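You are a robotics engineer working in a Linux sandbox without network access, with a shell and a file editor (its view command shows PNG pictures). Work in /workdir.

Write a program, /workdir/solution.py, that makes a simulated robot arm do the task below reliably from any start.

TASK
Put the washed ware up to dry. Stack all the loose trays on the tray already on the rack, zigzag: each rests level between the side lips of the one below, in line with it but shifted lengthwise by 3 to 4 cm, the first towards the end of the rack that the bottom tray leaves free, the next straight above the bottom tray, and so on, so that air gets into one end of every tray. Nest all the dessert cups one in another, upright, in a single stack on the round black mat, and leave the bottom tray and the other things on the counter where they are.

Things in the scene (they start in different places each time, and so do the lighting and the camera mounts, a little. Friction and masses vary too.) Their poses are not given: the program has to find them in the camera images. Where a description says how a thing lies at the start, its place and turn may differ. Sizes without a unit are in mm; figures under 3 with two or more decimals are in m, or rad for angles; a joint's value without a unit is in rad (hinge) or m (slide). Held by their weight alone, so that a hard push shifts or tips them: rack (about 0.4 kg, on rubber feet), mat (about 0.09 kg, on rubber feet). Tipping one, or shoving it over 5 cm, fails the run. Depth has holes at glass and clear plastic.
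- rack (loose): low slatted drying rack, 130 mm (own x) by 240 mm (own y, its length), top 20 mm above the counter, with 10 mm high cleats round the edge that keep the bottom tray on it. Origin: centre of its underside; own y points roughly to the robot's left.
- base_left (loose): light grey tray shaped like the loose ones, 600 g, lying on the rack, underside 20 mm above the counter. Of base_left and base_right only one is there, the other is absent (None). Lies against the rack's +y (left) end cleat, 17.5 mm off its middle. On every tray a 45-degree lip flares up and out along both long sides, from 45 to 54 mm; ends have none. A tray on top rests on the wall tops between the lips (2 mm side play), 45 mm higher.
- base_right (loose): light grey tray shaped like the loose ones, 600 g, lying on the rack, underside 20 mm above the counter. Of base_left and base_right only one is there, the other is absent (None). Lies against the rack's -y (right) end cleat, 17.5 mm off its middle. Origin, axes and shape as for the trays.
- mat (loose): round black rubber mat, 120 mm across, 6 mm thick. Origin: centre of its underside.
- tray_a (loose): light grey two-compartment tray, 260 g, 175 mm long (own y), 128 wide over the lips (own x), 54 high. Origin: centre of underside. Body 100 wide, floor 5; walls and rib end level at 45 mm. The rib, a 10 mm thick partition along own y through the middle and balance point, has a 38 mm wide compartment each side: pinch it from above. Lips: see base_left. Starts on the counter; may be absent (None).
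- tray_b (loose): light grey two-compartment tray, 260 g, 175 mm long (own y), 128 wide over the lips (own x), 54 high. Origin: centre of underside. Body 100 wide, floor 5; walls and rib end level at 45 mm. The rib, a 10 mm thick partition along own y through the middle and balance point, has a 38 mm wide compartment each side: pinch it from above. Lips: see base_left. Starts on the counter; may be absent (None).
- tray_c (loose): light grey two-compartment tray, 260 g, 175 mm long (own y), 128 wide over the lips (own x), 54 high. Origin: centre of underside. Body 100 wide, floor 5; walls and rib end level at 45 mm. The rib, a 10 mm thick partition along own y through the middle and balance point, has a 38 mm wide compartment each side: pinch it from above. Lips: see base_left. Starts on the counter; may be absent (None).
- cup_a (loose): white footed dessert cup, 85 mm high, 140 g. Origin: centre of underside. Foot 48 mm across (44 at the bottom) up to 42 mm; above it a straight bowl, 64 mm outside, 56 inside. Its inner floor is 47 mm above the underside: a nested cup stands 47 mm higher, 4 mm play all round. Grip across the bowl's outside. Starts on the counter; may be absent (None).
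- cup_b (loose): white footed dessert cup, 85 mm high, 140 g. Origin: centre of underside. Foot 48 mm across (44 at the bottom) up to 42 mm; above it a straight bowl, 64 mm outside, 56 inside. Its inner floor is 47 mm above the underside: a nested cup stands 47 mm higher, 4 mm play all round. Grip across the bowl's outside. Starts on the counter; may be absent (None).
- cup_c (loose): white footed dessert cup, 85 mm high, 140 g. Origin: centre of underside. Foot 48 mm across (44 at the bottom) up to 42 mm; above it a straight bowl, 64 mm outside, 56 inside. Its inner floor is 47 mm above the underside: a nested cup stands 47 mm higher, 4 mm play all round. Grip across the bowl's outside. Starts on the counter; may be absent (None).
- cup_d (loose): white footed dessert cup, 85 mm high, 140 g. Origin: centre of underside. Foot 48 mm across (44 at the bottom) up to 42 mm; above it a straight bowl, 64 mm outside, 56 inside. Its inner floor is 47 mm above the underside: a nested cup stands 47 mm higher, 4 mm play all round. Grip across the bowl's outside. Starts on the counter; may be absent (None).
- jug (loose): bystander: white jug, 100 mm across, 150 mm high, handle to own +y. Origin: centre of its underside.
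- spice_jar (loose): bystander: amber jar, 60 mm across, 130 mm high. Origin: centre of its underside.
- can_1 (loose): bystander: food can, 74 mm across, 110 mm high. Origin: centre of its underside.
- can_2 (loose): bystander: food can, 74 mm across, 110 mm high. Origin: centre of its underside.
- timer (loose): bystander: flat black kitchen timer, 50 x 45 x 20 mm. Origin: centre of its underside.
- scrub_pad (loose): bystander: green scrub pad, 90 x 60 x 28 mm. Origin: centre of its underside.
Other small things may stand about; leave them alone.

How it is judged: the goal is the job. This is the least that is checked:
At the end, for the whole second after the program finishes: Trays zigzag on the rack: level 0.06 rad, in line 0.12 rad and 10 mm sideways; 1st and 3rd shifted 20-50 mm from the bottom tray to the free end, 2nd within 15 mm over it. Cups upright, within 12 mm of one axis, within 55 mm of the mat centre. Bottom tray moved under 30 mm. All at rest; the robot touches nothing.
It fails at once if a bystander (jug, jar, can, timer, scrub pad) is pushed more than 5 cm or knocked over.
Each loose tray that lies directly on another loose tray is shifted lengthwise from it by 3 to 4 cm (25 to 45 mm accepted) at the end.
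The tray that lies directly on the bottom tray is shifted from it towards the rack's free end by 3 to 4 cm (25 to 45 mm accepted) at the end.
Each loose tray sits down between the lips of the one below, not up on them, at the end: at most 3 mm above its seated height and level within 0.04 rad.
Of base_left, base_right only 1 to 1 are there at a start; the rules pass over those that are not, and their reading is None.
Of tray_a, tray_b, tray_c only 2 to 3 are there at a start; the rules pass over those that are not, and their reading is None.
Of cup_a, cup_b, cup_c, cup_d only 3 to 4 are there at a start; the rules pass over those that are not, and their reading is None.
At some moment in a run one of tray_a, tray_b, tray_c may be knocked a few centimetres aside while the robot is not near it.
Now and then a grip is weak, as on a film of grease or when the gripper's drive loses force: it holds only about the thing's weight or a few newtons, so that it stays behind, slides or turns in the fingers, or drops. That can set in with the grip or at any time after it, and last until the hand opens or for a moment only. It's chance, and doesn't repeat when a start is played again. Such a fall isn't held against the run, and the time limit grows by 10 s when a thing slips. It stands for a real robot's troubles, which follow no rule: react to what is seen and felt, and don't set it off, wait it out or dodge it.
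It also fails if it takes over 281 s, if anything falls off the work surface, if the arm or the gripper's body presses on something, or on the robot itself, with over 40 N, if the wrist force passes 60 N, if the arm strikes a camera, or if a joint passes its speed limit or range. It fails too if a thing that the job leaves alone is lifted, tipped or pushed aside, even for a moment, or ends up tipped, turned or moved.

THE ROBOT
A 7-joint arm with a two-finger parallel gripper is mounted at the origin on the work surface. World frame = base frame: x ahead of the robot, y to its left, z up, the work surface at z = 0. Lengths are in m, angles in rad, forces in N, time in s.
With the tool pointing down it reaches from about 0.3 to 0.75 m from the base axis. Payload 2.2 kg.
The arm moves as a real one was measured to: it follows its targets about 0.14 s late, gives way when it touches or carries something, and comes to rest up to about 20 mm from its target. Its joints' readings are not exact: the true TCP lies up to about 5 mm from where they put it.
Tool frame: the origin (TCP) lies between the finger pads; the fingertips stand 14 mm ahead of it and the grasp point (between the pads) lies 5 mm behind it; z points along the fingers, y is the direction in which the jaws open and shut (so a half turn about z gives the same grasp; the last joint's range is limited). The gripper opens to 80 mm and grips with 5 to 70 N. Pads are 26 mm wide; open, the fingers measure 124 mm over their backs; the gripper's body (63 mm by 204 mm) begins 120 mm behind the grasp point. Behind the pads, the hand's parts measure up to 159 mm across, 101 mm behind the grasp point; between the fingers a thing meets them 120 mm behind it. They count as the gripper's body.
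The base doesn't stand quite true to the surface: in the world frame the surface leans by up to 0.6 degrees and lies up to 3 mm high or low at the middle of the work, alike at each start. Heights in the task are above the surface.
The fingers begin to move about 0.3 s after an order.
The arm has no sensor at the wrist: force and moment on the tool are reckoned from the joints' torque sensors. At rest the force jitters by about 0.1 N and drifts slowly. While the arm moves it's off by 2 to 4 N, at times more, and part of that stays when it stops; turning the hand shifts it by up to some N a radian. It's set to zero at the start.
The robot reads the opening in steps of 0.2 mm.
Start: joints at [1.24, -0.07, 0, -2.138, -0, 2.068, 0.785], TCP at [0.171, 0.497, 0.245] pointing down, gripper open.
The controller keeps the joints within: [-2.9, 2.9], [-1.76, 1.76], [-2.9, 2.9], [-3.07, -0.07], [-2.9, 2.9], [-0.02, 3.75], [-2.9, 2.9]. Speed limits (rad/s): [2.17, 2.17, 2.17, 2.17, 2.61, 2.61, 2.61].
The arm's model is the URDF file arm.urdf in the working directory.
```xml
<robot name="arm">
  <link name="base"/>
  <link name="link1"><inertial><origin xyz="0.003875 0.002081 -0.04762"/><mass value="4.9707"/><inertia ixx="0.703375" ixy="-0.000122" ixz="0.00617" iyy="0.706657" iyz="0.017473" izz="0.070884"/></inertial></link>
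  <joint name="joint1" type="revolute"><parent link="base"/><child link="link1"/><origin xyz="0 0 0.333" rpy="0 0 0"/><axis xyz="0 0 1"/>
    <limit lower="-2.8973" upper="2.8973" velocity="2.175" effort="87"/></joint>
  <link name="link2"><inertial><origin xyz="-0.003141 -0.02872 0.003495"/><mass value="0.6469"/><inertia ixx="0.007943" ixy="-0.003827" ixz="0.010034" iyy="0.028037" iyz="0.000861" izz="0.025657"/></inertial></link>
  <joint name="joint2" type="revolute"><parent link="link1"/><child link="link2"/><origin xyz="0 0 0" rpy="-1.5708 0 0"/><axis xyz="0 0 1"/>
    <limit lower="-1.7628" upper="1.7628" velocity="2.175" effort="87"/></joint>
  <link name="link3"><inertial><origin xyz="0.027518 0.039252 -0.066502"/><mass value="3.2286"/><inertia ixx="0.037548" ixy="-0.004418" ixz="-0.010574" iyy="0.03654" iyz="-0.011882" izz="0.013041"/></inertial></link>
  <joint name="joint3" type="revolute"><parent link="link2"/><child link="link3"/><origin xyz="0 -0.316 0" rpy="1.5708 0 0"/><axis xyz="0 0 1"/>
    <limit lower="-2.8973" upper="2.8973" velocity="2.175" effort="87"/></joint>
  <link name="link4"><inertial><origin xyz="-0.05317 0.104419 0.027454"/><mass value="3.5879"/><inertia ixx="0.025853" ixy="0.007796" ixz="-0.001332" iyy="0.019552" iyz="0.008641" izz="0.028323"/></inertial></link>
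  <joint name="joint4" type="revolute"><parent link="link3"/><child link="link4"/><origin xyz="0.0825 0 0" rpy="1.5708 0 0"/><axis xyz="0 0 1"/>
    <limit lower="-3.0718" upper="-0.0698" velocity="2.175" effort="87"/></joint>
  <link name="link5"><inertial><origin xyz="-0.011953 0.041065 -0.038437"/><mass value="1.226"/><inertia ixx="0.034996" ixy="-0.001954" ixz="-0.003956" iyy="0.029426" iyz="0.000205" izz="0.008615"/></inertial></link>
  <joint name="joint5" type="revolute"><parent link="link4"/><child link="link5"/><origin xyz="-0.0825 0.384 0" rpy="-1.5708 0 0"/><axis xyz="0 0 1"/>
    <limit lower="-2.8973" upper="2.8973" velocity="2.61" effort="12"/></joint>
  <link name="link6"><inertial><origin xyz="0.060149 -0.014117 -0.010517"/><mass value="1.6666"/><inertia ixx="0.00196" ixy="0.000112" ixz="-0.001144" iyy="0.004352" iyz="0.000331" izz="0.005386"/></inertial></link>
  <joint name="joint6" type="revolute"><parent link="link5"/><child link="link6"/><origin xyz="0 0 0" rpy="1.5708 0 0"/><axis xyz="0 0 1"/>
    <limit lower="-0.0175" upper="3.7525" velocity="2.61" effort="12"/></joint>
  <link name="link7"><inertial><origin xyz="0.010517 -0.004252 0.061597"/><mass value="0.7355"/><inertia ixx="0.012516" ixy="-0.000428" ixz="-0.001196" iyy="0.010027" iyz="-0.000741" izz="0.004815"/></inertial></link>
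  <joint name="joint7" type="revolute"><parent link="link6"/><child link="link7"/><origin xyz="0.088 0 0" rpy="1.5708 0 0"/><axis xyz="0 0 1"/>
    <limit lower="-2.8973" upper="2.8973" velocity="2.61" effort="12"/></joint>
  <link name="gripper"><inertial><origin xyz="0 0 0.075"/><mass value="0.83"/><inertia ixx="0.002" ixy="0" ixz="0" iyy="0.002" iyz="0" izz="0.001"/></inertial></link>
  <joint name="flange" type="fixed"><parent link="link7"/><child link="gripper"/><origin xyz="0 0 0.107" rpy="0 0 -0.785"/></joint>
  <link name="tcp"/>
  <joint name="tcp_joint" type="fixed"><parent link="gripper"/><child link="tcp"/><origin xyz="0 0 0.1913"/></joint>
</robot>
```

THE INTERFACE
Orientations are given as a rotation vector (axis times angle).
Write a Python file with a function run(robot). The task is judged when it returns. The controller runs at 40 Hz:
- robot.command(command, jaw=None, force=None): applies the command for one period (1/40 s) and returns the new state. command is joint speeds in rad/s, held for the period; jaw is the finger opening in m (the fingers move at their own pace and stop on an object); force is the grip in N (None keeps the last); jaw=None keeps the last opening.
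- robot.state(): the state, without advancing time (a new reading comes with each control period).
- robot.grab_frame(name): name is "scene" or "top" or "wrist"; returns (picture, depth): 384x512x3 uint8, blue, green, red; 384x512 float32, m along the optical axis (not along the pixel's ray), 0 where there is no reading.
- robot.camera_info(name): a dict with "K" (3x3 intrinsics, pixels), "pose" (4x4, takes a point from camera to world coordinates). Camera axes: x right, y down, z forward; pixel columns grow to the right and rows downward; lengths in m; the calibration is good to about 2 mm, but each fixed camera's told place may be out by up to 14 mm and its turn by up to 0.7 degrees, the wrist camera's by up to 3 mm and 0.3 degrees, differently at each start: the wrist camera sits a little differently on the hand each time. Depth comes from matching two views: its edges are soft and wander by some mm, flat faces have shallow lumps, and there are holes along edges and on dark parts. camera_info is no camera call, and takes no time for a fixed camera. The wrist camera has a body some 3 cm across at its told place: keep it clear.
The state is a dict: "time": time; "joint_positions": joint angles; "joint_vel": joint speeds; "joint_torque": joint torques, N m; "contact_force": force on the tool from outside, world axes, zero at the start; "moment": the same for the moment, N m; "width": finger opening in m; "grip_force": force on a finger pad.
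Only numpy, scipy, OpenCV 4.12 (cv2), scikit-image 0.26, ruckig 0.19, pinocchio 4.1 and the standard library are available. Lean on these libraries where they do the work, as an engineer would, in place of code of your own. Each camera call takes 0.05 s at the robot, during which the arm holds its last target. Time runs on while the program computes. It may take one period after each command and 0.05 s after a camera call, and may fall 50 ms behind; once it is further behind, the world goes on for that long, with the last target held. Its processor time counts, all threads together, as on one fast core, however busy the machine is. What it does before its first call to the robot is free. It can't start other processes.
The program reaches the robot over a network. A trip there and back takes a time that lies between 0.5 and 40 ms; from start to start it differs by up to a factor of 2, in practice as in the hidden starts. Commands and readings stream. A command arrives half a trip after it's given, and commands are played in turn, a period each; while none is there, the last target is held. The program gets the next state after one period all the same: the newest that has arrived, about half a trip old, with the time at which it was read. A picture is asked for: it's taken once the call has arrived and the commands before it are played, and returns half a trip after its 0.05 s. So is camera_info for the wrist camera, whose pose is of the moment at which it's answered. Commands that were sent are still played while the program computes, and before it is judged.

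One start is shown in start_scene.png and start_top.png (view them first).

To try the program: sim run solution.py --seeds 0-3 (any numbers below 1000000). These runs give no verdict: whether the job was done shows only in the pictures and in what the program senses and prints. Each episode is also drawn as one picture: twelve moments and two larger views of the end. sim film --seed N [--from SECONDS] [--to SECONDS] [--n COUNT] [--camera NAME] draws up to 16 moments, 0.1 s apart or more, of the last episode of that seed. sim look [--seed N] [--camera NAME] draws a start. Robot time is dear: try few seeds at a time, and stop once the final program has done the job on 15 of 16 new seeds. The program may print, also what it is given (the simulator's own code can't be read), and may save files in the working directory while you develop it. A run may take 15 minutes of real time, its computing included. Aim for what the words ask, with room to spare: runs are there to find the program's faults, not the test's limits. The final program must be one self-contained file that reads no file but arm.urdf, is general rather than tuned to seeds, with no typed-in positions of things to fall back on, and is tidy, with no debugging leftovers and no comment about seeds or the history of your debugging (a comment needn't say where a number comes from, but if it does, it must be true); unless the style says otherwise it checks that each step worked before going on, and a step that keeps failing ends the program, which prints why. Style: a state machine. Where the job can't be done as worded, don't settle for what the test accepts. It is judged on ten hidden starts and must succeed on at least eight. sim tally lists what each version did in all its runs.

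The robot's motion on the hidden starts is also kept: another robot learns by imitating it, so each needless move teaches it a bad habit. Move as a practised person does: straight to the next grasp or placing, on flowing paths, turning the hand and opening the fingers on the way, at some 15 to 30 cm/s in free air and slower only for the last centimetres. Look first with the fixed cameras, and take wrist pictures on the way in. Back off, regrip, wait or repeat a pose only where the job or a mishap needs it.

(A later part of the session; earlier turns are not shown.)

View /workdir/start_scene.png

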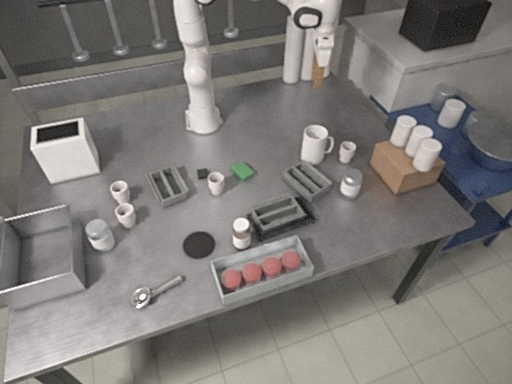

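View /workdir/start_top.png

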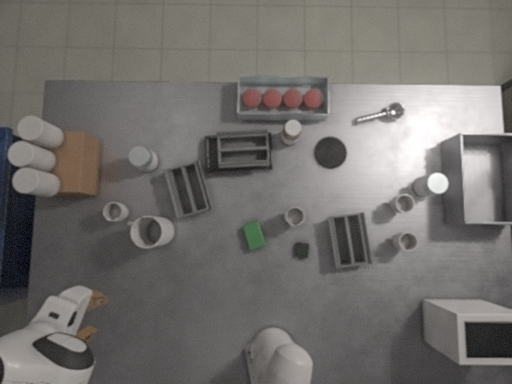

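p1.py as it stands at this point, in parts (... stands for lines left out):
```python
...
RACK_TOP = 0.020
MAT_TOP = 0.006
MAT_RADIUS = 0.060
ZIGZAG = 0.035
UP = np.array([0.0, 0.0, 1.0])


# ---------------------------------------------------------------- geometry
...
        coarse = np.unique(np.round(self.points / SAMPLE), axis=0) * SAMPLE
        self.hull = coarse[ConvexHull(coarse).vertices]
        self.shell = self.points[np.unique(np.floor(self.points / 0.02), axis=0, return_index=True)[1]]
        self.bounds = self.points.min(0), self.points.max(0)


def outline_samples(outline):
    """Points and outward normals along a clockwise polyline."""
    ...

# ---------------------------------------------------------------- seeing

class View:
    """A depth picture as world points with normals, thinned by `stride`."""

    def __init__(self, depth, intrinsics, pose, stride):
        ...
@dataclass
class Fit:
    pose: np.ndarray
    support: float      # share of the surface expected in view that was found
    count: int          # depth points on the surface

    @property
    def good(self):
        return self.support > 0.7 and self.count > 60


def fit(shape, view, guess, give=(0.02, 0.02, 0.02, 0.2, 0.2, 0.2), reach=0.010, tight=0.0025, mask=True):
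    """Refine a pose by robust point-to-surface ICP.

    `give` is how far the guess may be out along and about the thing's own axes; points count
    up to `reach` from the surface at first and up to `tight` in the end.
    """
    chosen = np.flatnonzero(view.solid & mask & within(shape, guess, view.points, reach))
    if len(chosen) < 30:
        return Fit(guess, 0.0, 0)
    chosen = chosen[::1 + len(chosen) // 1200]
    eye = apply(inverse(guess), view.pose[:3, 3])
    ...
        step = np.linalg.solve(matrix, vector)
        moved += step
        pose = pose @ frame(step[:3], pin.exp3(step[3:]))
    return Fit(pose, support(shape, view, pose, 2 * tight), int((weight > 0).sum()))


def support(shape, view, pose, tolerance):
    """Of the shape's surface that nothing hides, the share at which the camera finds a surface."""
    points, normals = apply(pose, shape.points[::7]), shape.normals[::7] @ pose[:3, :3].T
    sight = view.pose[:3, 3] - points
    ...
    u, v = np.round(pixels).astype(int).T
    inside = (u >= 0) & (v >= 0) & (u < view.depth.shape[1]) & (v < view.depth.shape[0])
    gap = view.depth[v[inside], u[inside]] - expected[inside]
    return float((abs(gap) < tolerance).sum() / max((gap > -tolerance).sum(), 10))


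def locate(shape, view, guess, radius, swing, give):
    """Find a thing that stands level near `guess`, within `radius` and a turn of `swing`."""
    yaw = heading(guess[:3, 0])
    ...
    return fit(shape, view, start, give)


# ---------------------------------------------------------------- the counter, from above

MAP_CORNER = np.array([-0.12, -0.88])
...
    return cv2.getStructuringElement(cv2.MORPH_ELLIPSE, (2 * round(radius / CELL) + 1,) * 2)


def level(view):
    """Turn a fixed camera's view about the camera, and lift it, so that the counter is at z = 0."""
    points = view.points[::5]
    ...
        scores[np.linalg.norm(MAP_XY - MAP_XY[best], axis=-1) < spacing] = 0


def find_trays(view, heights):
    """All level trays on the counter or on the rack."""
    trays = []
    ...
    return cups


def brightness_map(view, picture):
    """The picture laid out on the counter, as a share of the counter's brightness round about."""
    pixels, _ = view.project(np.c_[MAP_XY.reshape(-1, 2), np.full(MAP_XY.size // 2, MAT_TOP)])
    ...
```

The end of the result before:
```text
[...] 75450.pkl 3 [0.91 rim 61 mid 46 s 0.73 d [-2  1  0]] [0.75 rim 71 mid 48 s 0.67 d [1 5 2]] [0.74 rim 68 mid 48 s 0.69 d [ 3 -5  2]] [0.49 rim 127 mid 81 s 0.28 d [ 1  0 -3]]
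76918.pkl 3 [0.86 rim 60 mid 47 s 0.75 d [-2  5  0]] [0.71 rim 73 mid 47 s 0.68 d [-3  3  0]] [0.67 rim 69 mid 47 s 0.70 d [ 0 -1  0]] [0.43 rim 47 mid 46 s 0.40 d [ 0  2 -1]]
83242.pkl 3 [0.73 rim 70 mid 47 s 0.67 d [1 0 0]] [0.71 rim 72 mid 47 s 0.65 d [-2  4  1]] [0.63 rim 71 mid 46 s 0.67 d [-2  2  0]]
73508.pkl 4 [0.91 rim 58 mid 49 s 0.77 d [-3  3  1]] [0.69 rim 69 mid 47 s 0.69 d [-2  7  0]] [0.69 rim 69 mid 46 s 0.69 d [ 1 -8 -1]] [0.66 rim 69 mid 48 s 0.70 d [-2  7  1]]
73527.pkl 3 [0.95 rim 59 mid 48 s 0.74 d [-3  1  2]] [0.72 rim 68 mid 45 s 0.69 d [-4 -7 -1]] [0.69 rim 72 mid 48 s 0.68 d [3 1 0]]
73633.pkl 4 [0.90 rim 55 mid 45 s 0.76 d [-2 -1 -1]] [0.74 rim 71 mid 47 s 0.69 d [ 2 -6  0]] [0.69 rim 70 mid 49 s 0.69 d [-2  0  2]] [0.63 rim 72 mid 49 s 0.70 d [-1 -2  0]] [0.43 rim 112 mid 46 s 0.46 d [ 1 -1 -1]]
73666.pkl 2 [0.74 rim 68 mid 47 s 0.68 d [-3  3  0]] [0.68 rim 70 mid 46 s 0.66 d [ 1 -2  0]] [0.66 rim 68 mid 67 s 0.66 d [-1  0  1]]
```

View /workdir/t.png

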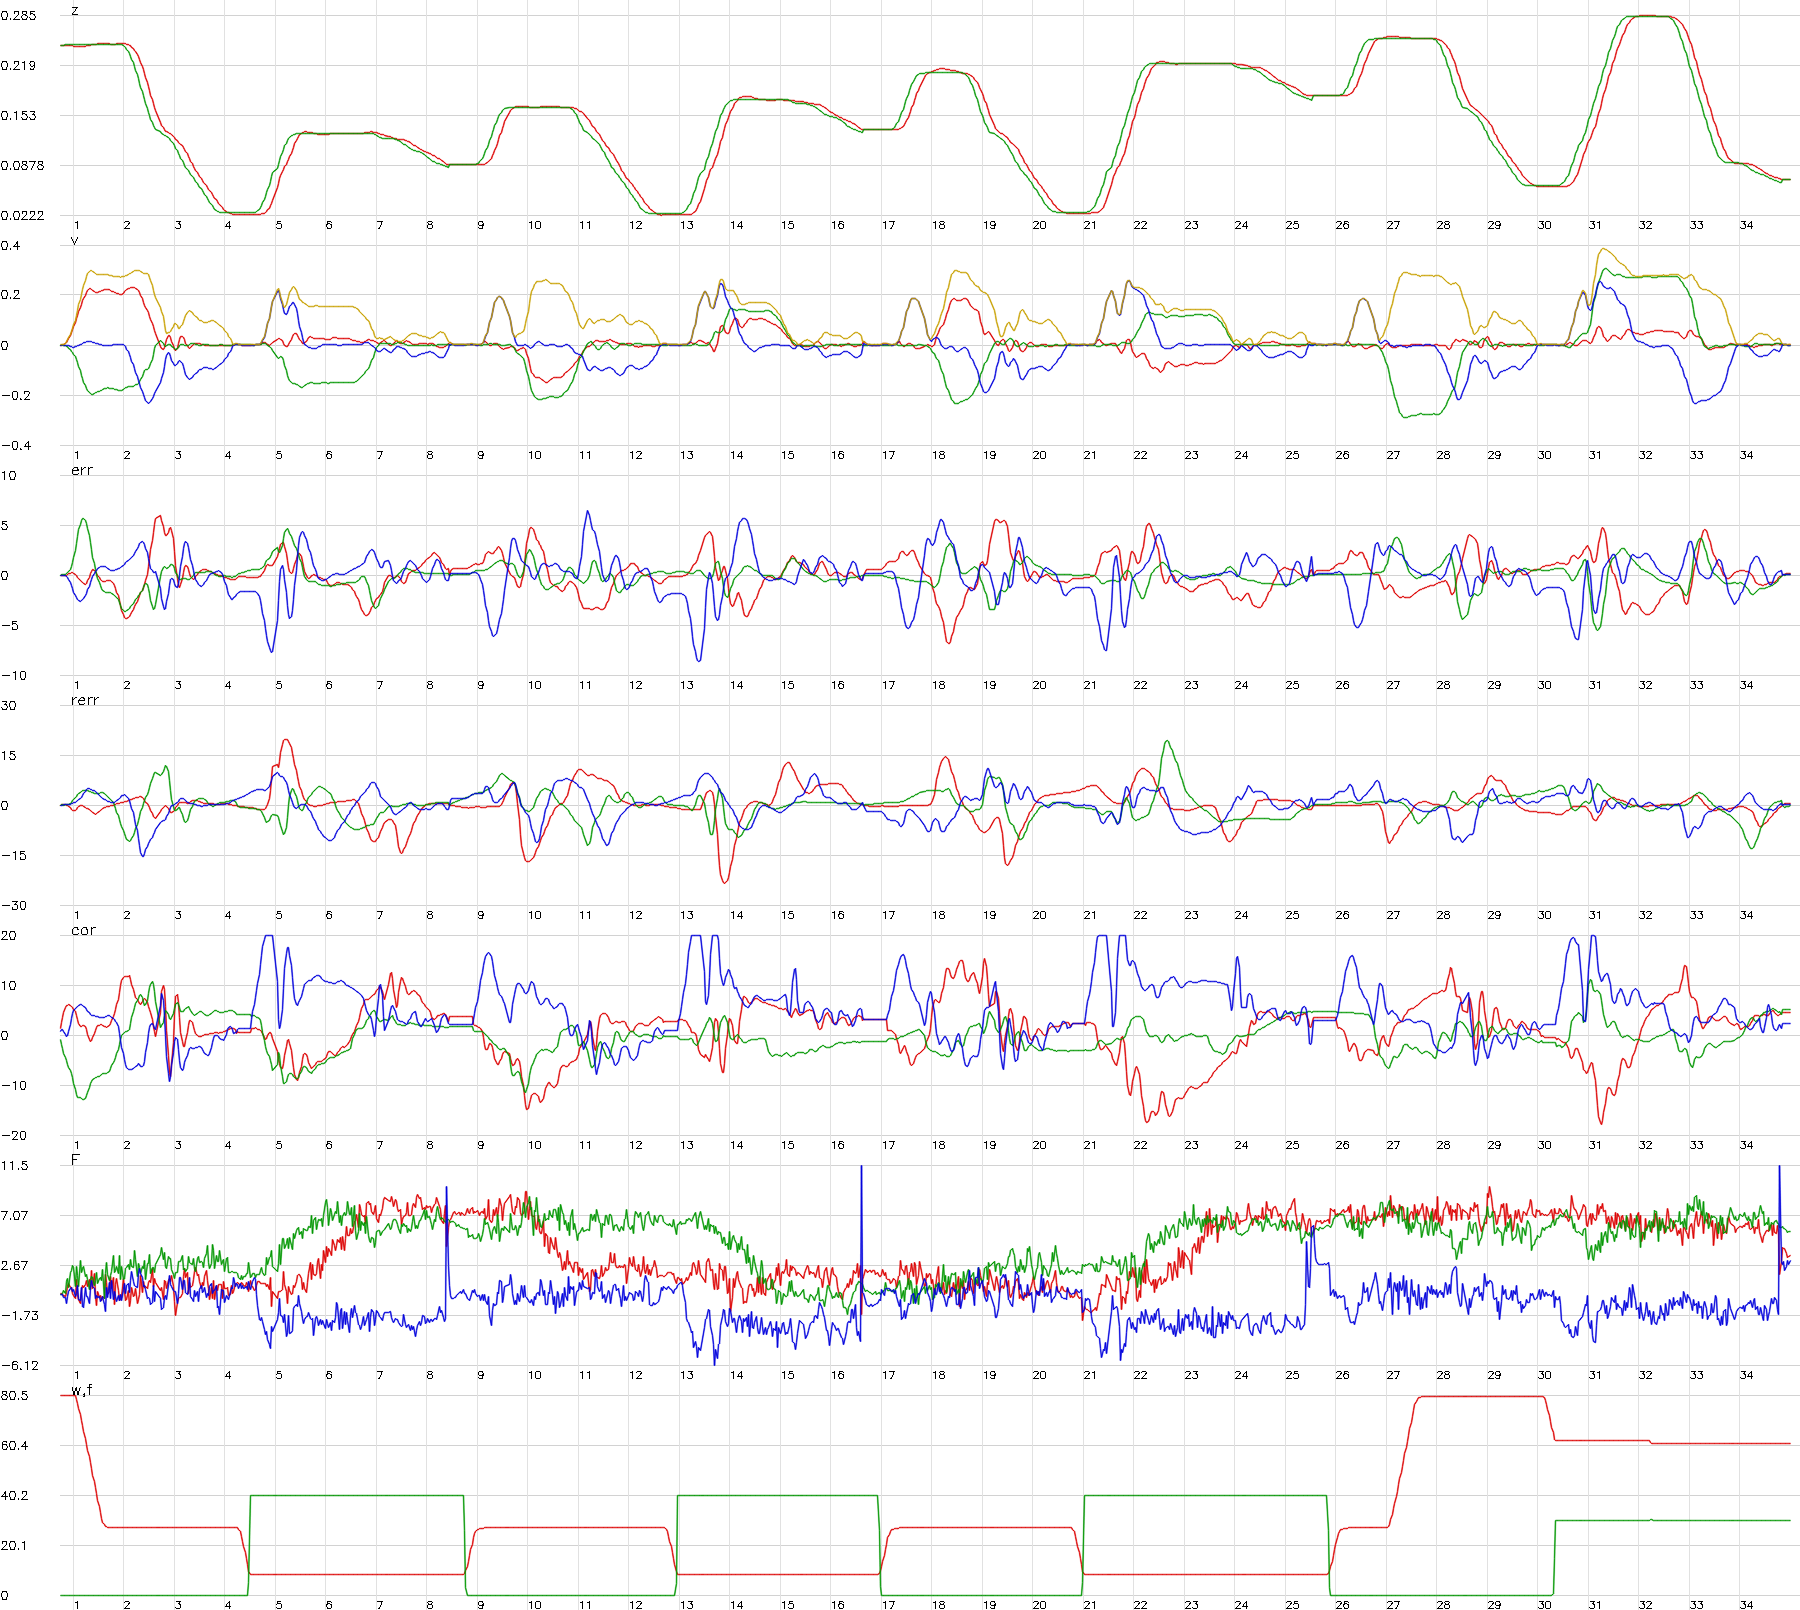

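```bash
cd /workdir; python3 - <<'E'
s=open('p1.py').read()
def rep(a,b):
    global s
    assert a in s,a
    s=s.replace(a,b)
def between(a,b,new):
    global s
    i=s.index(a); j=s.index(b,i); s=s[:i]+new+s[j:]
rep('''        self.bounds = self.points.min(0), self.points.max(0)
''','''        self.bounds = self.points.min(0), self.points.max(0)
        self.tree = cKDTree(self.points)
''')
rep('''    support: float      # share of the surface expected in view that was found
    count: int          # depth points on the surface

    @property
    def good(self):
        return self.support > 0.7 and self.count > 60
''','''    expected: int       # samples of the surface that nothing hides from the camera
    found: int          # those of them at which the camera finds a surface

    @property
    def support(self):
        return self.found / max(self.expected, 12)

    @property
    def good(self):
        return self.support > 0.7
''')
rep(", tight=0.0025, mask=True)",", tight=0.0025)"); rep("view.solid & mask & ","view.solid & ")
rep("give=(0.02, 0.02, 0.02, 0.2, 0.2, 0.2)","give=FREE_GIVE")
rep('''class View:
''','''# How far a guessed pose may be out, along and about the thing's own axes.
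LEVEL_GIVE = (0.02, 0.02, 0.02, 0.003, 0.003, 0.1)
FREE_GIVE = (0.02, 0.02, 0.02, 0.1, 0.1, 0.1)
WIDE_GIVE = (0.05, 0.05, 0.05, 1.0, 1.0, 1.0)


class View:
''')
rep('''    `give` is how far the guess may be out along and about the thing's own axes; points count
    up to `reach` from the surface at first and up to `tight` in the end.
''','''    Points count up to `reach` from the surface at first and up to `tight` in the end.
''')
rep("return Fit(guess, 0.0, 0)","return judge(shape, view, guess, 2 * tight)")
rep("    return Fit(pose, support(shape, view, pose, 2 * tight), int((weight > 0).sum()))","    return judge(shape, view, pose, 2 * tight)")
rep('''def support(shape, view, pose, tolerance):
    """Of the shape's surface that nothing hides, the share at which the camera finds a surface."""''','''def judge(shape, view, pose, tolerance):
    """Compare the shape, in the given pose, with the depth picture."""''')
rep("    return float((abs(gap) < tolerance).sum() / max((gap > -tolerance).sum(), 10))","    return Fit(pose, int((gap > -tolerance).sum()), int((abs(gap) < tolerance).sum()))")
between("def locate(","# ---------------------------------------------------------------- the counter",'''def locate(shape, view, guess, radius, swing, give=FREE_GIVE):
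    """Find a thing that has slid up to `radius`, and turned up to `swing`, from the guessed pose."""
    yaws = [yaw for yaw in shape.stencils if abs(wrap(yaw, np.pi)) <= swing]
    cells = round(radius / CELL) + len(shape.stencils[0.0]) // 2
    corner = np.full(2, -cells * CELL)
    heights = height_grid(apply(inverse(guess), view.points[view.solid]), corner, (2 * cells + 1,) * 2)
    scores, best_yaws = plan_scores(shape, heights, yaws)
    best = np.unravel_index(scores.argmax(), scores.shape)
    slide = frame((*(corner + np.array(best) * CELL), 0), turn("z", wrap(best_yaws[best], np.pi)))
    return fit(shape, view, guess @ slide, give)


def fit_heap(shape, view, heap):
    """The pose, however it lies, in which the shape best explains the chosen points, or None."""
    points, normals = view.points[heap], view.normals[heap]
    if shape is TRAY:
        upward = normals[normals[:, 2] > 0.5][::3]
        if len(upward) < 20:
            return None
        normal = upward[(upward[:300] @ upward.T > 0.98).sum(1).argmax()]
        normal = upward[upward @ normal > 0.96].mean(0)
        rotation = align(UP, normal)
        local = points @ rotation
        origin = rotation @ (*local[:, :2].mean(0), np.percentile(local[:, 2], 98) - TRAY.height)
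        starts = [locate(TRAY, view, frame(origin, rotation), 0.06, np.pi).pose]
    else:
        middle, top = points[:, :2].mean(0), np.percentile(points[:, 2], 98)
        starts = [frame((*middle, top - CUP.height)), frame((*middle, top), turn("x", np.pi))]
        starts += [frame((*middle, top - 0.032), turn("z", yaw) @ turn("y", lean)) @ frame(-0.047 * UP)
                   for yaw in span(0, 2 * np.pi, 0.6) for lean in (0.8, 1.45)]

    def explained(found):
        distance, _ = shape.tree.query(apply(inverse(found.pose), points[::3]), distance_upper_bound=0.004)
        return np.isfinite(distance).mean() * found.support

    rough = sorted((fit(shape, view, start, WIDE_GIVE, 0.016, 0.004) for start in starts), key=explained)
    best = max((fit(shape, view, found.pose, WIDE_GIVE) for found in rough[-4:]), key=explained)
    return best.pose if best.good and explained(best) > 0.5 else None


''')
between("def find_trays(","def brightness_map",'''def fit_from_afar(shape, view, guess, slide=0.003):
    return fit(shape, view, guess, (slide, slide, 0.03, 0.002, 0.002, 0.03), reach=0.018, tight=0.006)


def find_trays(view, heights):
    """All level trays on the counter or on the rack."""
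    scores, yaws = plan_scores(TRAY, heights - RACK_TOP / 2, list(TRAY.stencils))
    fits = [fit_from_afar(TRAY, view, frame((*MAP_XY[cell], RACK_TOP / 2), turn("z", yaws[cell])))
            for cell in peaks(scores, 0.41, 0.11)]
    return [Thing(TRAY, found.pose) for found in fits if found.good]


def find_cups(view, heights):
    """All upright cups on the counter. From this far, the thin rim blurs and looks lower than it is."""
    cups = []
    scores, _ = plan_scores(CUP, heights, [0.0])
    for cell in peaks(scores, 0.45, 0.06):
        rim = np.nanpercentile(heights[np.linalg.norm(MAP_XY - MAP_XY[cell], axis=-1) < 0.034], 90)
        found = fit(CUP, view, frame((*MAP_XY[cell], 0)), (0.01, 0.01, 0.005, 0.002, 0.002, 0.1), 0.012, 0.005)
        if 0.049 < rim < 0.092 and found.support > 0.56:
            cups.append(Thing(CUP, frame((*found.pose[:2, 3], 0))))
    return cups


''')
open('p1.py','w').write(s)

s=open('p2.py').read()
rep("np.maximum(np.nan_to_num(heights), 0)","np.where(heights > 0.009, heights, 0).astype(np.float32)")
rep('''    def obstacles(self, things):
        """The height map with the given things drawn in."""''','''    def obstacles(self, things, uncertain=()):
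        """The height map with the things drawn in, the uncertain ones with room for being knocked aside."""''')
rep('''            heights = np.maximum(heights, drawn)
''','''            if thing in uncertain:
                cv2.polylines(drawn, [outline], True, float(tops.max()), round(2 * KNOCK / CELL))
            heights = np.maximum(heights, drawn)
''')
rep('''            drawn = np.zeros_like(heights)
            cv2.fillConvexPoly(drawn, cv2.convexHull(cells[:, ::-1].copy()), float(tops.max()))
''','''            drawn, outline = np.zeros_like(heights), cv2.convexHull(cells[:, ::-1].copy())
            cv2.fillConvexPoly(drawn, outline, float(tops.max()))
''')
rep('''

# ---------------------------------------------------------------- the arm''','''
    def heaps(self, view, heights, least_area):
        """Masks of the view's points, one for each patch that stands above the height map."""
        cells, levels = self.cells(view.points)
        cells = tuple(cells.T)
        extra = view.solid & (levels > cv2.dilate(heights, disc(0.008))[cells] + 0.012) & REACHABLE[cells]
        patches = np.zeros(MAP_SIZE, np.uint8)
        patches[cells[0][extra], cells[1][extra]] = 1
        count, labels, stats, _ = cv2.connectedComponentsWithStats(cv2.morphologyEx(patches, cv2.MORPH_CLOSE, disc(0.008)))
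        return [extra & (labels[cells] == label) for label in range(1, count)
                if stats[label, cv2.CC_STAT_AREA] * CELL ** 2 > least_area]


# ---------------------------------------------------------------- the arm''')
rep("JAW_DELAY = 0.3\n","")
rep('''    @property
    def pose(self):
        return self.forward''','''    def posture(self, vector):
        """Where the elbow and the wrist joints are for a tilted tool pose, or None if it is out of reach."""
        azimuth = heading(vector)
        joints = np.array([azimuth, 0.0, 0.0, -2.1, 0.0, 2.1, WRIST_NEUTRAL])
        start = to_vector(self.forward(joints))
        for share in np.linspace(0, 1, 21):
            before, joints = joints, self.solve(to_pose(start + share * (vector - start)), joints)
            if abs(joints - before).max() > 0.3:
                return None
        missed = abs(self.forward(joints) - to_pose(vector)).max() > 0.002
        wrist = np.array([self.data.oMi[index].translation for index in (4, 5, 7)])
        cramped = (joints < self.lowest + 0.08).any() or (joints > self.highest - 0.08).any() or joints[3] > -0.75
        return None if missed or cramped or np.hypot(*wrist[1:, :2].T).min() < 0.23 else wrist

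    @property
    def pose(self):
        return self.forward''')
rep('''    def mean_force(self, count):
        return np.mean(list(self.forces)[-count:], 0)
''','''    def aim_at(self, times):
        """The planned tool vectors at the given times from now."""
        vectors = np.tile(self.goal, (len(times), 1))
        for stroke in self.strokes:
            vectors -= np.outer(1 - stroke.progress(self.clock + times - stroke.start), stroke.change)
        return vectors

    def force(self, count):
        return np.median(list(self.forces)[-count:], 0)
''')
between("        before, self.aim, after = (","        if not self.yielding","        before, self.aim, after = self.aim_at(np.array([-PERIOD, 0, PERIOD]))\n")
rep("np.linalg.norm(self.mean_force(2) - self.mean_force(20)) > 14:","np.linalg.norm(self.force(3) - self.force(20)) > 14 and not until():")
rep('''        self.lagged[:] = self.aim = self.goal
''','''        self.lagged[:] = self.aim = self.goal
        self.forces = deque([self.force(3)], self.forces.maxlen)
''')
s=s.replace("mean_force","force")
between("        x, y, z = apply(inverse(tool)","        return view, tool",'''        x, y, z = apply(inverse(tool), view.points).T
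        beyond_pad = abs(y) - self.width / 2
        finger = (abs(x) < 0.019) & (z < 0.019) & (beyond_pad > -0.004) & (beyond_pad < 0.02 + 0.03 * (z < -0.03))
        view.keep(~finger & (z > -0.1))
''')
s=s[:s.index("# ---------------------------------------------------------------- the job")]
open('p2.py','w').write(s)
s=open('p1.py').read()
rep("ZIGZAG = 0.035\n","ZIGZAG = 0.035\nKNOCK = 0.04        # how far a loose tray may have been knocked since it was seen\n")
open('p1.py','w').write(s)
E
cat > p3.py <<'E'
# ---------------------------------------------------------------- the job

TRAVEL_GAP = 0.030          # above obstacles while travelling
TRAVEL_MARGIN = 0.024       # beside them
LOOK_DISTANCE = 0.10        # of the tool from its grasp while the camera looks
HOVER = 0.025               # of a carried thing above its stack while the camera looks
UPRIGHT = 0.3               # a cup that leans less than this is gripped along its axis
NO_WAY = 100.0              # cost of a pose that can't be taken
MOST_TRIES = 8
TIME_LIMIT = 275.0


def tray_facing(pose, direction):
    """The same tray, with its y axis on the side of `direction`."""
    return pose if pose[:3, 1] @ direction > 0 else pose @ frame(rotation=turn("z", np.pi))


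def lean(pose):
    return angle_between(pose[:3, 2], UP)


def backed_off(pose, distance):
    return pose @ frame(-distance * UP)


class Job:
    """The state machine: each state is a method that returns the next one.

    survey > choose > approach > reach > grip > carry > line_up > seat > release > choose ... > finish
    A Mishap leads to recover > (put_back) > search > (search_from_above) > approach or choose.
    """

    def __init__(self, robot):
        self.robot = robot
        self.arm = Arm(robot)
        self.counter = None
        self.registered = False     # whether the map's sideways offset has been measured
        self.loose = []
        self.stacks = {TRAY: [], CUP: []}
        self.mat = None
        self.thing = None           # the one being moved
        self.in_hand = None         # its pose in the tool frame
        self.grasp = None           # the tool pose in which it is picked up
        self.target = None          # the tool pose in which it is seated
        self.doubted = None         # a stacked thing that seems to have moved
        self.leads = []             # further places at which a lost thing may be

    def run(self):
        state = self.survey
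        while state is not None:
            if self.arm.state["time"] > TIME_LIMIT:
                raise Failure("time is up")
            try:
                state = state()
            except Mishap as mishap:
                self.note(str(mishap))
                state = self.recover

    def note(self, text):
        print(f"{self.arm.state['time']:6.1f} s  {text}")

    def count_try(self):
        self.thing.tries += 1
        if self.thing.tries > MOST_TRIES:
            raise Failure(f"a {self.thing.shape.name} is still not in its place after {MOST_TRIES} tries")

    # ----- what is where

    @property
    def things(self):
        return self.loose + self.stacks[TRAY] + self.stacks[CUP]

    def obstacles(self, without=(), cautious=False):
        uncertain = [thing for thing in self.loose if cautious and thing.shape is TRAY]
        return self.counter.obstacles([thing for thing in self.things if thing not in without], uncertain)

    def top_view(self):
        """The top camera's view, without the robot, and its picture."""
        frames = [self.robot.grab_frame("top") for _ in range(3)]
        depths = np.stack([depth for _, depth in frames])
        depth = (depths.sum(0) / np.maximum((depths > 0).sum(0), 1)).astype(np.float32)
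        info = self.robot.camera_info("top")
        view = View(depth, info["K"], info["pose"], 1)
        level(view)
        if self.counter:
            view.shift(self.counter.to_world)
        view.keep(~self.arm.own_points(view.points))
        return view, frames[0][0]

    def register(self, view, offset):
        """Tie the map to the robot's frame, by the counter and by one thing's offset in a wrist view."""
        plane = fit_plane(view.points[view.solid][::4], 0.0, (0.014, 0.005, 0.002, 0.002))
        self.registered = np.linalg.norm(offset) < 0.025
        to_world = frame((*(self.counter.to_world[:2, 3] + offset * self.registered), plane[2]),
                         align(UP, (-plane[0], -plane[1], 1)))
        change = to_world @ inverse(self.counter.to_world)
        self.counter.to_world = to_world
        self.mat = apply(change, self.mat)
        for thing in self.things:
            thing.pose = change @ thing.pose

    def see_in_hand(self, view, tool):
        """Update the held thing's pose in the tool frame; returns whether it has slipped."""
        shape, before = self.thing.shape, self.in_hand
        found = fit(shape, view, tool @ before, reach=0.008)
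        if found.support < 0.9:
            self.arm.brake()
            slips = [frame(slide * UP, turn("y", pitch))
                     for slide in (0, 0.012, 0.024) for pitch in (-0.5, -0.25, 0, 0.25, 0.5)]
            fits = [fit(shape, view, tool @ slip @ before, WIDE_GIVE, 0.014) for slip in slips]
            found = max([found] + fits, key=lambda candidate: candidate.found * candidate.support)
        if not found.good:
            raise Mishap(f"the {shape.name} is not seen in the fingers")
        self.in_hand = inverse(tool) @ found.pose
        self.note(f"DBG in hand {(self.in_hand[:3, 3] * 1e3).round(1)} ax {self.in_hand[:3, 2].round(3)} s {found.support:.2f} n {found.found} w {self.arm.width:.4f} f {self.arm.state['grip_force']:.1f}")
        return (np.linalg.norm(self.in_hand[:3, 3] - before[:3, 3]) > 0.009
                or angle_between(self.in_hand[:3, 2], before[:3, 2]) > 0.15)

    def seat_pose(self, shape):
        """Where the next thing of this shape belongs. A tray's y axis points to the rack's free end."""
        stack = self.stacks[shape]
        if not stack:
            return frame(self.mat, self.counter.to_world[:3, :3])
        below = stack[-1].pose
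        shift = 0.0 if shape is CUP else ZIGZAG if len(stack) % 2 else -ZIGZAG
        upright = frame(below[:3, 3], align(below[:3, 2], self.counter.normal) @ below[:3, :3])
        return upright @ frame((0, shift, shape.pitch))

    def seat_depth(self):
        """How far the thing's seat lies below the top of its stack."""
        shape = self.thing.shape
        return shape.height - shape.pitch if self.stacks[shape] else 0.0

    def uncovered_end(self):
        """The direction in which the top tray will stick out from under the next one."""
        trays = self.stacks[TRAY]
        return trays[-1].pose[:3, 1] * (-1 if len(trays) % 2 else 1)

    def is_seated(self, pose):
        shape = self.thing.shape
        error = inverse(self.seat_pose(shape)) @ pose
        self.note(f"DBG seated? {(error[:3, 3] * 1e3).round(1)} lean {lean(error):.3f} yaw {wrap(heading(error[:3, 0]), np.pi):.3f}")
        if shape is TRAY:
            return ((abs(error[:3, 3]) < (0.007, 0.005, 0.0032)).all() and lean(error) < 0.027
                    and abs(wrap(heading(error[:3, 0]), np.pi)) < 0.06)
        play, height = (0.007, 0.006) if self.stacks[CUP] else (0.025, 0.008)
        return np.linalg.norm(error[:2, 3]) < play and abs(error[2, 3]) < height and lean(error) < 0.06

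    def accept(self):
        """Book the thing as stacked."""
        thing, stack = self.thing, self.stacks[self.thing.shape]
        if thing.shape is TRAY:
            thing.pose = tray_facing(thing.pose, stack[0].pose[:3, 1])
        self.loose.remove(thing)
        stack.append(thing)
        self.note(f"a {thing.shape.name} is in its place")

    # ----- planning

    def fly(self, goal, outline, heights):
        """Start an arch from where the tool is to `goal`, just high enough to clear the obstacles."""
        arm = self.arm
        start = arm.goal
        across = Stroke((goal - start) * (1, 1, 0, 1, 1, 1), CRUISE)
        shares = np.linspace(0, 1, 50)
        poses = np.array([to_pose(start + share * across.change) for share in shares])
        needed = start[2] + TRAVEL_GAP - self.counter.headroom(heights, TRAVEL_MARGIN, poses, outline)
        sweep = np.linalg.norm(across.change[:2]) + 0.1 * np.linalg.norm(across.change[3:])
        top = max(start[2], goal[2], needed.max() if sweep > 0.008 else 0)
        arm.add(Stroke(rise(top - start[2]), CLIMB))
        down = Stroke(rise(goal[2] - top), CLIMB)
        times = np.arange(0, across.duration, PERIOD)
        progress = across.progress(times)
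        under_way = np.minimum(progress, 1 - progress) * sweep > 0.004
        times, floor = times[under_way], np.interp(progress[under_way], shares, needed) - 0.002
        across_at = 0.0
        while (arm.aim_at(times + across_at)[:, 2] < floor).any():
            across_at += PERIOD
        down_at = max(arm.remaining - 0.1, across_at + across.duration - max(down.duration - 0.3, 0))
        while (top + down.change[2] * down.progress(times + across_at - down_at) < floor).any():
            down_at += PERIOD
        arm.add(across, across_at)
        if down.change[2] < 0:
            arm.add(down, down_at)

    def costs(self, poses, opening, heights):
        """Tool vectors for the poses, and a cost for each from nearness to obstacles and to the arm's limits."""
        vectors, poses = np.array([to_vector(pose) for pose in poses]), np.array(poses)
        wrist = abs(np.arctan2(vectors[:, 1], vectors[:, 0]) + WRIST_NEUTRAL - vectors[:, 3])
        costs = 10 * np.maximum(wrist - 2.4, 0) + 20 * (wrist > 2.85)
        for margin, cost in ((0.004, 20), (0.012, 6), (0.020, 2), (0.032, 0.7)):
            room = self.counter.headroom(heights, margin, poses, hand_outline(opening))
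            costs += cost * np.clip((0.004 - room) / 0.012, 0, 1)
        for index in np.flatnonzero((poses[:, 2, 2] > -0.98) | (np.hypot(*vectors[:, :2].T) > 0.76)):
            joints = self.arm.posture(vectors[index])
            if joints is None or self.counter.headroom(heights, 0.06, np.eye(4)[None], joints)[0] < 0.09:
                costs[index] += NO_WAY
        return vectors, costs

    def grasps(self, thing):
        """The tool poses in which the thing can be gripped."""
        shape = thing.shape
        if shape is TRAY or lean(thing.pose) < UPRIGHT:
            spins = (np.pi / 2, -np.pi / 2) if shape is TRAY else span(-np.pi, np.pi, 0.15)
            return [thing.pose @ frame(shape.grip_height * UP, turn("z", spin) @ POINTING_DOWN) for spin in spins]
        # The hand leans part of the way with a toppled cup, and leans the other way to stand it up.
        bowl = apply(thing.pose, 0.064 * UP) + 0.002 * UP
        towards_mouth = turn("z", heading(thing.pose[:3, 2]))
        return [frame(bowl, towards_mouth @ turn("y", tilt) @ turn("z", spin) @ POINTING_DOWN) @ frame(0.003 * UP)
                for tilt in (0.15, 0.3, 0.5, 0.7, 0.9) if -0.2 < lean(thing.pose) - tilt < 1.35
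                for spin in (0, np.pi)]

    def placing(self, in_hand, yaw):
        """The tool pose that seats the thing: a cup at the given yaw, a tray with the camera over the uncovered end."""
        seat = self.seat_pose(self.thing.shape)
        if self.thing.shape is TRAY:
            return tray_facing(seat, self.uncovered_end()) @ inverse(tray_facing(in_hand, (1, 0, 0)))
        spin = yaw - heading((seat @ inverse(in_hand))[:3, 0])
        return seat @ frame(rotation=turn("z", spin)) @ inverse(in_hand)

    def best_placing(self, in_hand, yaw, step=0.15):
        """The best tool vector for seating the thing, coming with the given yaw, and its cost."""
        shape = self.thing.shape
        yaws = yaw + np.arange(0, 2 * np.pi, step) if shape is CUP else [yaw]
        vectors, costs = self.costs([self.placing(in_hand, option) for option in yaws], shape.opening,
                                    self.obstacles([self.thing] + self.stacks[shape]))
        costs += abs(vectors[:, 3] - yaw)
        return vectors[costs.argmin()], costs.min()

    def best_grasp(self):
        thing = self.thing
        poses = self.grasps(thing)
        if not poses or (thing.shape is TRAY and lean(thing.pose) > 1.0):
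            raise Failure(f"a {thing.shape.name} has overturned so that it can't be picked up")
        vectors, costs = self.costs(poses, thing.shape.opening, self.obstacles([thing]))
        costs += abs(vectors[:, 3] - self.arm.goal[3])
        if thing.shape is TRAY:
            costs += abs(vectors[:, 3] - heading(self.uncovered_end()))
        elif lean(thing.pose) >= UPRIGHT:
            for index in np.flatnonzero(costs < NO_WAY):
                in_hand = inverse(poses[index]) @ thing.pose
                costs[index] += self.best_placing(in_hand, vectors[index, 3], 0.4)[1]
                costs[index] += 3 * abs(angle_between(in_hand[:3, 2], -UP) - 0.7)
        self.note(f"DBG grasp {thing.shape.name} {vectors[costs.argmin()].round(3)} cost {costs.min():.1f}")
        if costs.min() >= NO_WAY:
            raise Failure(f"a {thing.shape.name} lies where the hand can't pick it up")
        return poses[costs.argmin()]

    def loaded_outline(self):
        shape = self.thing.shape
        return np.vstack([hand_outline(shape.grip_width), apply(self.in_hand, shape.shell)])

    def let_go(self):
        arm, opening = self.arm, self.thing.shape.opening
        arm.holding, arm.yielding = None, True
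        arm.set_jaws(opening)
        arm.wait(1.4, lambda: arm.width > opening - 0.007)
        arm.yielding = False

    # ----- states: the job

    def survey(self):
        """Map the counter with the top camera."""
        for _ in range(3):
            view, picture = self.top_view()
            heights = height_grid(view.points, MAP_CORNER, MAP_SIZE)
            brightness = brightness_map(view, picture)
            found, cups = find_trays(view, heights), find_cups(view, heights)
            bases = [tray for tray in found if abs(tray.position[2] - RACK_TOP) < 0.007]
            trays = [tray for tray in found if abs(tray.position[2]) < 0.007]
            self.mat = find_mat(brightness, heights)
            self.note(f"found {len(trays)} loose trays and {len(cups)} cups")
            if self.mat is not None and len(bases) == 1 and 2 <= len(trays) <= 3 and 3 <= len(cups) <= 4:
                bases[0].pose = face_free_end(bases[0].pose, brightness, heights)
                self.stacks[TRAY], self.loose = bases, trays + cups
                self.counter = Counter(view, self.loose)
                return self.choose
        raise Failure("the top camera does not show the mat, the bottom tray, 2 to 3 trays and 3 to 4 cups")

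    def choose(self):
        """Trays go first, as a cup can be gripped from any side that the tray stack leaves free."""
        if not self.loose:
            return self.finish
        self.thing = min(self.loose, key=lambda thing: (
            thing.shape is CUP, thing.position[2] < RACK_TOP, np.linalg.norm(thing.position[:2] - self.arm.goal[:2])))
        return self.approach

    def approach(self):
        """Go to above the thing, and fix its pose with the wrist camera on the way down."""
        arm, thing, shape = self.arm, self.thing, self.thing.shape
        self.count_try()
        planned = self.best_grasp()
        arm.set_jaws(shape.opening)
        self.fly(to_vector(backed_off(planned, LOOK_DISTANCE), to_vector(planned)[3]), hand_outline(shape.opening),
                 self.obstacles(cautious=True))
        arm.finish(early=0.2)
        view, _ = arm.look()
        if lean(thing.pose) >= UPRIGHT:
            found = fit(shape, view, thing.pose, WIDE_GIVE, 0.015)
        else:
            found = locate(shape, view, thing.pose, 0.06 if shape is TRAY else 0.032, 0.08)
            if shape is TRAY and found.support < 0.9:
                found = max(found, locate(shape, view, thing.pose, 0.08, np.pi), key=lambda option: option.support)
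        self.note(f"DBG seen {((found.pose - thing.pose)[:3, 3] * 1e3).round(1)} s {found.support:.2f} n {found.found}")
        if not found.good:
            raise Mishap(f"the {shape.name} is not where it was")
        if not self.registered:
            self.register(view, (found.pose - thing.pose)[:2, 3])
        thing.pose = found.pose
        self.grasp = min(self.grasps(thing), key=lambda pose: np.linalg.norm(pose - planned), default=None)
        if self.grasp is None or np.linalg.norm(self.grasp[:3, 3] - planned[:3, 3]) > 0.03 \
                or np.linalg.norm(self.grasp[:3, :3] - planned[:3, :3]) > 0.3:
            self.note(f"the {shape.name} has moved")
            return self.approach
        return self.reach

    def reach(self):
        """Bring the fingers in line with the thing, then round it."""
        arm, shape = self.arm, self.thing.shape
        goal = to_vector(self.grasp, arm.goal[3])

        def offset(vector):
            return apply(inverse(self.grasp), vector[:3])

        line = Stroke(to_vector(backed_off(self.grasp, -offset(arm.goal)[2]), goal[3]) - arm.goal, 0.12, 0.3)
        arm.add(line)
        entry = to_vector(backed_off(self.grasp, shape.height - shape.grip_height + 0.02), goal[3])
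        arm.add(Stroke(entry - arm.goal, 0.18), max(line.duration - 0.55, 0))
        arm.finish(early=0.35)
        arm.wait(1.0, lambda: np.linalg.norm(offset(arm.vector)[:2]) < 0.004)
        arm.move_to(goal, 0.10, 0.3)
        if arm.feel(lambda: arm.remaining <= 0.15) and offset(arm.vector)[2] < -0.01:
            raise Mishap(f"the fingers met the {shape.name} too early")
        return self.grip

    def grip(self):
        arm, thing, shape = self.arm, self.thing, self.thing.shape
        arm.set_jaws(0.0, shape.grip_force)
        arm.feel(lambda: arm.remaining <= 0)
        arm.wait(0.2)
        arm.yielding = True
        arm.wait(1.0, lambda: arm.state["grip_force"] > 0.6 * shape.grip_force)
        arm.yielding = False
        if abs(arm.width - shape.grip_width) > 0.006:
            raise Mishap(f"the fingers closed to {arm.width * 1000:.0f} mm on the {shape.name}")
        if arm.state["grip_force"] < 0.5 * shape.grip_force:
            self.note(f"the grip on the {shape.name} is weak")
            self.count_try()
            self.let_go()
            return self.grip
        arm.holding = arm.width
        self.in_hand = inverse(arm.pose) @ thing.pose
        self.note(f"DBG grasp err {((arm.vector - arm.goal) * 1e3).round(1)} predicted {(self.in_hand[:3, 3] * 1e3).round(1)}")
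        self.in_hand[1, 3] = 0.0
        return self.carry

    def carry(self):
        """Lift the thing, see that it comes along, and take it to above its stack."""
        arm, shape = self.arm, self.thing.shape
        goal, cost = self.best_placing(self.in_hand, arm.goal[3])
        self.note(f"DBG placing {goal.round(3)} cost {cost:.1f}")
        if cost >= NO_WAY:
            raise Mishap(f"the {shape.name} can't be seated as it is held")
        goal = goal + rise(self.seat_depth() + HOVER)
        lifted = arm.goal[2] + 0.02
        self.fly(goal, self.loaded_outline(), self.obstacles([self.thing], cautious=True))
        arm.play(lambda: arm.vector[2] > lifted or arm.remaining <= 0)
        if self.see_in_hand(*arm.look()):
            raise Mishap(f"the {shape.name} slips")
        if not np.allclose(arm.goal, goal):
            self.fly(goal, self.loaded_outline(), self.obstacles([self.thing], cautious=True))
        arm.finish()
        return self.line_up

    def line_up(self):
        """See the held thing and its stack in one picture, so that the camera's errors cancel."""
        arm, shape = self.arm, self.thing.shape
        stack = self.stacks[shape]
        view, tool = arm.look(stride=2)
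        slipped = self.see_in_hand(view, tool)
        view.keep(~within(shape, tool @ self.in_hand, view.points, 0.004))
        if stack:
            below = stack[-1]
            found = fit(shape, view, below.pose, LEVEL_GIVE, 0.012)
            if found.support < 0.8:
                found = max(found, locate(shape, view, below.pose, 0.03, 0.08, LEVEL_GIVE),
                            key=lambda option: option.support)
            moved = np.linalg.norm(found.pose[:3, 3] - below.position)
            self.note(f"DBG below {(apply(inverse(below.pose), found.pose[:3, 3]) * 1e3).round(1)} s {found.support:.2f} n {found.found}")
            if found.good and (moved < 0.014 or len(stack) == 1):
                below.pose = found.pose
            elif shape is TRAY or found.expected > 20:
                self.doubted = below
                raise Mishap(f"the top of the {shape.name} stack is not where it was")
        else:
            offsets = view.points[view.solid] - self.mat
            around = offsets[(abs(np.hypot(*offsets[:, :2].T) - 0.085) < 0.02) & (abs(offsets[:, 2] + MAT_TOP) < 0.01)]
            if len(around) > 50:
                self.mat = self.mat + (np.median(around @ self.counter.normal) + MAT_TOP) * UP
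        self.target = self.placing(self.in_hand, arm.goal[3])
        goal = to_vector(self.target, arm.goal[3])
        if slipped and abs(goal - arm.goal)[3:].max() > 0.1:
            self.note(f"the {shape.name} has turned in the fingers")
            self.count_try()
            goal, cost = self.best_placing(self.in_hand, arm.goal[3])
            if cost >= NO_WAY:
                raise Mishap(f"the {shape.name} can't be seated as it is held")
            self.fly(goal + rise(self.seat_depth() + HOVER), self.loaded_outline(), self.obstacles([self.thing]))
            arm.finish()
            return self.line_up
        return self.seat

    def seat(self):
        """Lower the thing until its support is felt."""
        arm, shape = self.arm, self.thing.shape
        goal, depth = to_vector(self.target, arm.goal[3]), self.seat_depth()
        foot = self.in_hand[:3, 3]
        arm.add(Stroke((goal - arm.goal) * (1, 1, 0, 1, 1, 1), 0.08, 0.3))
        arm.move_to(goal + rise(depth + 0.008), 0.07)
        touched = arm.feel(lambda: arm.remaining <= 0.15)
        if depth and not touched:
            arm.wait(1.5, lambda: np.linalg.norm((apply(arm.pose, foot) - apply(self.target, foot))[:2]) < 0.0015)
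        if not touched:
            arm.move_to(goal + rise(0.006), 0.07, 0.3)
            arm.add(Stroke(rise(-0.013), 0.025, 0.15), max(arm.remaining - 0.25, 0))
            deadline = arm.clock + arm.remaining + 0.2
            touched = arm.feel(lambda: arm.clock > deadline)
        self.note(f"DBG seat touched {touched} err {((arm.vector - goal) * 1e3).round(1)}")
        if arm.vector[2] - goal[2] < 0.005:
            return self.release
        view, tool = arm.look()
        self.see_in_hand(view, tool)
        if not depth or (tool @ self.in_hand - self.seat_pose(shape))[2, 3] < 0.005:
            return self.release
        self.note(f"the {shape.name} caught on the one below")
        self.count_try()
        arm.move_to(to_vector(self.placing(self.in_hand, goal[3]), goal[3]) + rise(depth + HOVER), 0.1)
        arm.finish()
        return self.line_up

    def release(self):
        """Let go, and check the placing while rising from it."""
        arm, thing, shape = self.arm, self.thing, self.thing.shape
        thing.pose = arm.pose @ self.in_hand
        self.let_go()
        arm.move_to(arm.goal + rise(0.075), CLIMB)
        arm.finish(early=0.25)
        found = fit(shape, arm.look()[0], thing.pose)
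        if not found.good:
            raise Mishap(f"the {shape.name} is not where it was put")
        thing.pose = found.pose
        if not self.is_seated(thing.pose):
            self.note(f"the {shape.name} is off its seat")
            return self.approach
        self.accept()
        return self.choose

    def finish(self):
        """See from above that the top tray, placed long ago, has stayed put."""
        self.arm.finish()
        self.arm.wait(0.2)
        top = self.stacks[TRAY][-1]
        view, _ = self.top_view()
        found = fit_from_afar(TRAY, view, top.pose, slide=0.02)
        self.note(f"DBG final {((found.pose - top.pose)[:3, 3] * 1e3).round(1)} s {found.support:.2f} n {found.expected}")
        if found.expected > 200 and (found.support < 0.6 or np.linalg.norm(found.pose[:3, 3] - top.position) > 0.02):
            self.doubted = top
            raise Mishap("the top tray seems to have moved")
        self.note("all trays and cups are stacked")
        return None

    # ----- states: mishaps

    def recover(self):
        """Stop, and tell whether the thing is still in the fingers."""
        arm, thing = self.arm, self.thing
        arm.yielding = False
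        arm.brake()
        if arm.holding is not None:
            if arm.width > arm.holding - 0.006:
                return self.put_back
            spot = (arm.pose @ self.in_hand)[:3, 3]
            cell, height = self.counter.cells(spot)
            thing.pose = frame(spot + min(self.obstacles([thing])[tuple(cell)] - height, 0) * UP,
                               (arm.pose @ self.in_hand)[:3, :3])
        self.let_go()
        return self.search

    def put_back(self):
        """Set the thing down where it came from."""
        arm = self.arm
        self.count_try()
        goal = to_vector(self.grasp)
        if np.linalg.norm((arm.goal - goal)[:2]) > 0.02:
            self.fly(goal + rise(0.04), self.loaded_outline(), self.obstacles([self.thing]))
            arm.finish(early=0.1)
        arm.move_to(goal, 0.05)
        arm.feel(lambda: arm.remaining <= 0)
        self.let_go()
        return self.search

    def search(self):
        """Look for the thing with the wrist camera, from high above where it was last."""
        arm = self.arm
        if self.doubted:
            stack = self.stacks[self.doubted.shape]
            if self.doubted is self.stacks[TRAY][0]:
                return self.find_bottom_tray
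            self.thing, self.doubted = stack.pop(), None
            self.loose.append(self.thing)
        thing, shape = self.thing, self.thing.shape
        self.count_try()
        self.hover_over(thing.position)
        heights = self.obstacles([thing])
        for _ in range(12):
            view, _ = arm.look()
            pose = self.find_stray(view, heights)
            if pose is None:
                return self.search_from_above
            thing.pose = pose
            if lean(pose) < UPRIGHT:
                break
            arm.wait(0.5)
            again = fit(shape, arm.look()[0], pose)
            if again.good and np.linalg.norm(again.pose[:3, 3] - thing.position) < 0.002:
                break
            if np.linalg.norm(thing.position[:2] - arm.goal[:2]) > 0.08:
                self.hover_over(thing.position)
        self.leads = []
        self.note(f"found the {shape.name} at {np.round(thing.position, 3)}, leaning {lean(thing.pose):.2f} rad")
        if not self.is_seated(thing.pose):
            return self.approach
        self.accept()
        return self.choose

    def hover_over(self, spot):
        arm = self.arm
        radius, azimuth = np.clip(np.hypot(*spot[:2]), 0.33, 0.70), heading(spot)
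        goal = np.array([radius * np.cos(azimuth), radius * np.sin(azimuth), min(spot[2] + 0.17, 0.33),
                         np.clip(arm.goal[3], azimuth - 1.7, azimuth + 2.6), 0, 0])
        if np.linalg.norm(goal[:2] - arm.goal[:2]) < 0.03:
            goal[:2] = arm.goal[:2]
        outline, heights = hand_outline(CUP.opening), self.obstacles()
        goal[2] += max(TRAVEL_GAP - self.counter.headroom(heights, TRAVEL_MARGIN, to_pose(goal)[None], outline)[0], 0)
        self.fly(goal, outline, heights)
        arm.finish()

    def find_stray(self, view, heights):
        """The thing's pose: as last seen or in its seat, or else as the nearest heap that it explains."""
        thing, shape = self.thing, self.thing.shape
        for guess in (thing.pose, self.seat_pose(shape)):
            found = fit(shape, view, guess)
            if found.support > 0.88 and found.found > 60:
                return found.pose
        heaps = self.counter.heaps(view, heights, 0.0008)
        heaps.sort(key=lambda heap: np.linalg.norm(view.points[heap].mean(0)[:2] - thing.position[:2]))
        return next((pose for pose in (fit_heap(shape, view, heap) for heap in heaps[:3]) if pose is not None), None)

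    def search_from_above(self):
        """Swing the arm out of the top camera's view, and follow up what has changed on the counter."""
        arm, thing = self.arm, self.thing
        if not self.leads:
            azimuth = np.copysign(1.2, arm.goal[1])
            aside = np.array([0.48 * np.cos(azimuth), 0.48 * np.sin(azimuth), 0.32, azimuth, 0, 0])
            self.fly(aside, hand_outline(CUP.opening), self.obstacles())
            arm.finish()
            view, _ = self.top_view()
            heaps = self.counter.heaps(view, self.obstacles([thing]), 0.0012)
            self.leads = [view.points[heap] for heap in sorted(heaps, key=np.count_nonzero)[-3:]]
        if not self.leads:
            raise Failure(f"a {thing.shape.name} is lost")
        points = self.leads.pop()
        thing.pose = frame((*points[:, :2].mean(0), max(np.percentile(points[:, 2], 95) - thing.shape.height, 0)))
        return self.search

    def find_bottom_tray(self):
        base, self.doubted = self.doubted, None
        self.hover_over(base.position)
        found = locate(TRAY, self.arm.look()[0], base.pose, 0.06, 0.3)
        if not found.good:
            raise Failure("the bottom tray is not found on the rack")
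        base.pose = found.pose
        return self.approach


def run(robot):
    try:
        Job(robot).run()
    except Failure as failure:
        print(f"Stopped: {failure}")
E
python3 - <<'E'
s=open('/workdir/p1.py').read()
i=s.index("def level(view)"); j=s.index("def peaks")
s=s[:i]+'''def fit_plane(points, height, tolerances):
    """The counter, near the given height, as (a, b, c) in z = a x + b y + c."""
    basis, plane = np.c_[points[:, :2], np.ones(len(points))], np.array([0, 0, height])
    for tolerance in tolerances:
        flat = abs(basis @ plane - points[:, 2]) < tolerance
        plane = np.linalg.lstsq(basis[flat], points[flat, 2], rcond=None)[0]
    return plane


def level(view):
    """Turn a fixed camera's view about the camera, and lift it, so that the counter is at z = 0."""
    points = view.points[::5]
    points = points[(abs(points[:, 0] - 0.45) < 0.35) & (abs(points[:, 1]) < 0.65)]
    plane = fit_plane(points, np.median(points[points[:, 2] < 0.04, 2]), (0.025, 0.012, 0.006, 0.005))
    rotation, eye = align((-plane[0], -plane[1], 1), UP), view.pose[:3, 3]
    view.shift(frame(eye - rotation @ eye - plane @ (*eye[:2], 1) * UP, rotation))


'''+s[j:]
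open('/workdir/p1.py','w').write(s)
E
cat p1.py p2.py p3.py > mod.py; cat mod.py rec.py > dev.py; python3 -c "import mod"; (sim run dev.py --seeds 4-7 > o.txt; grep -v "in hand\|grasp err" o.txt); sim run grab.py --seeds 100-127 | grep -c ran
```

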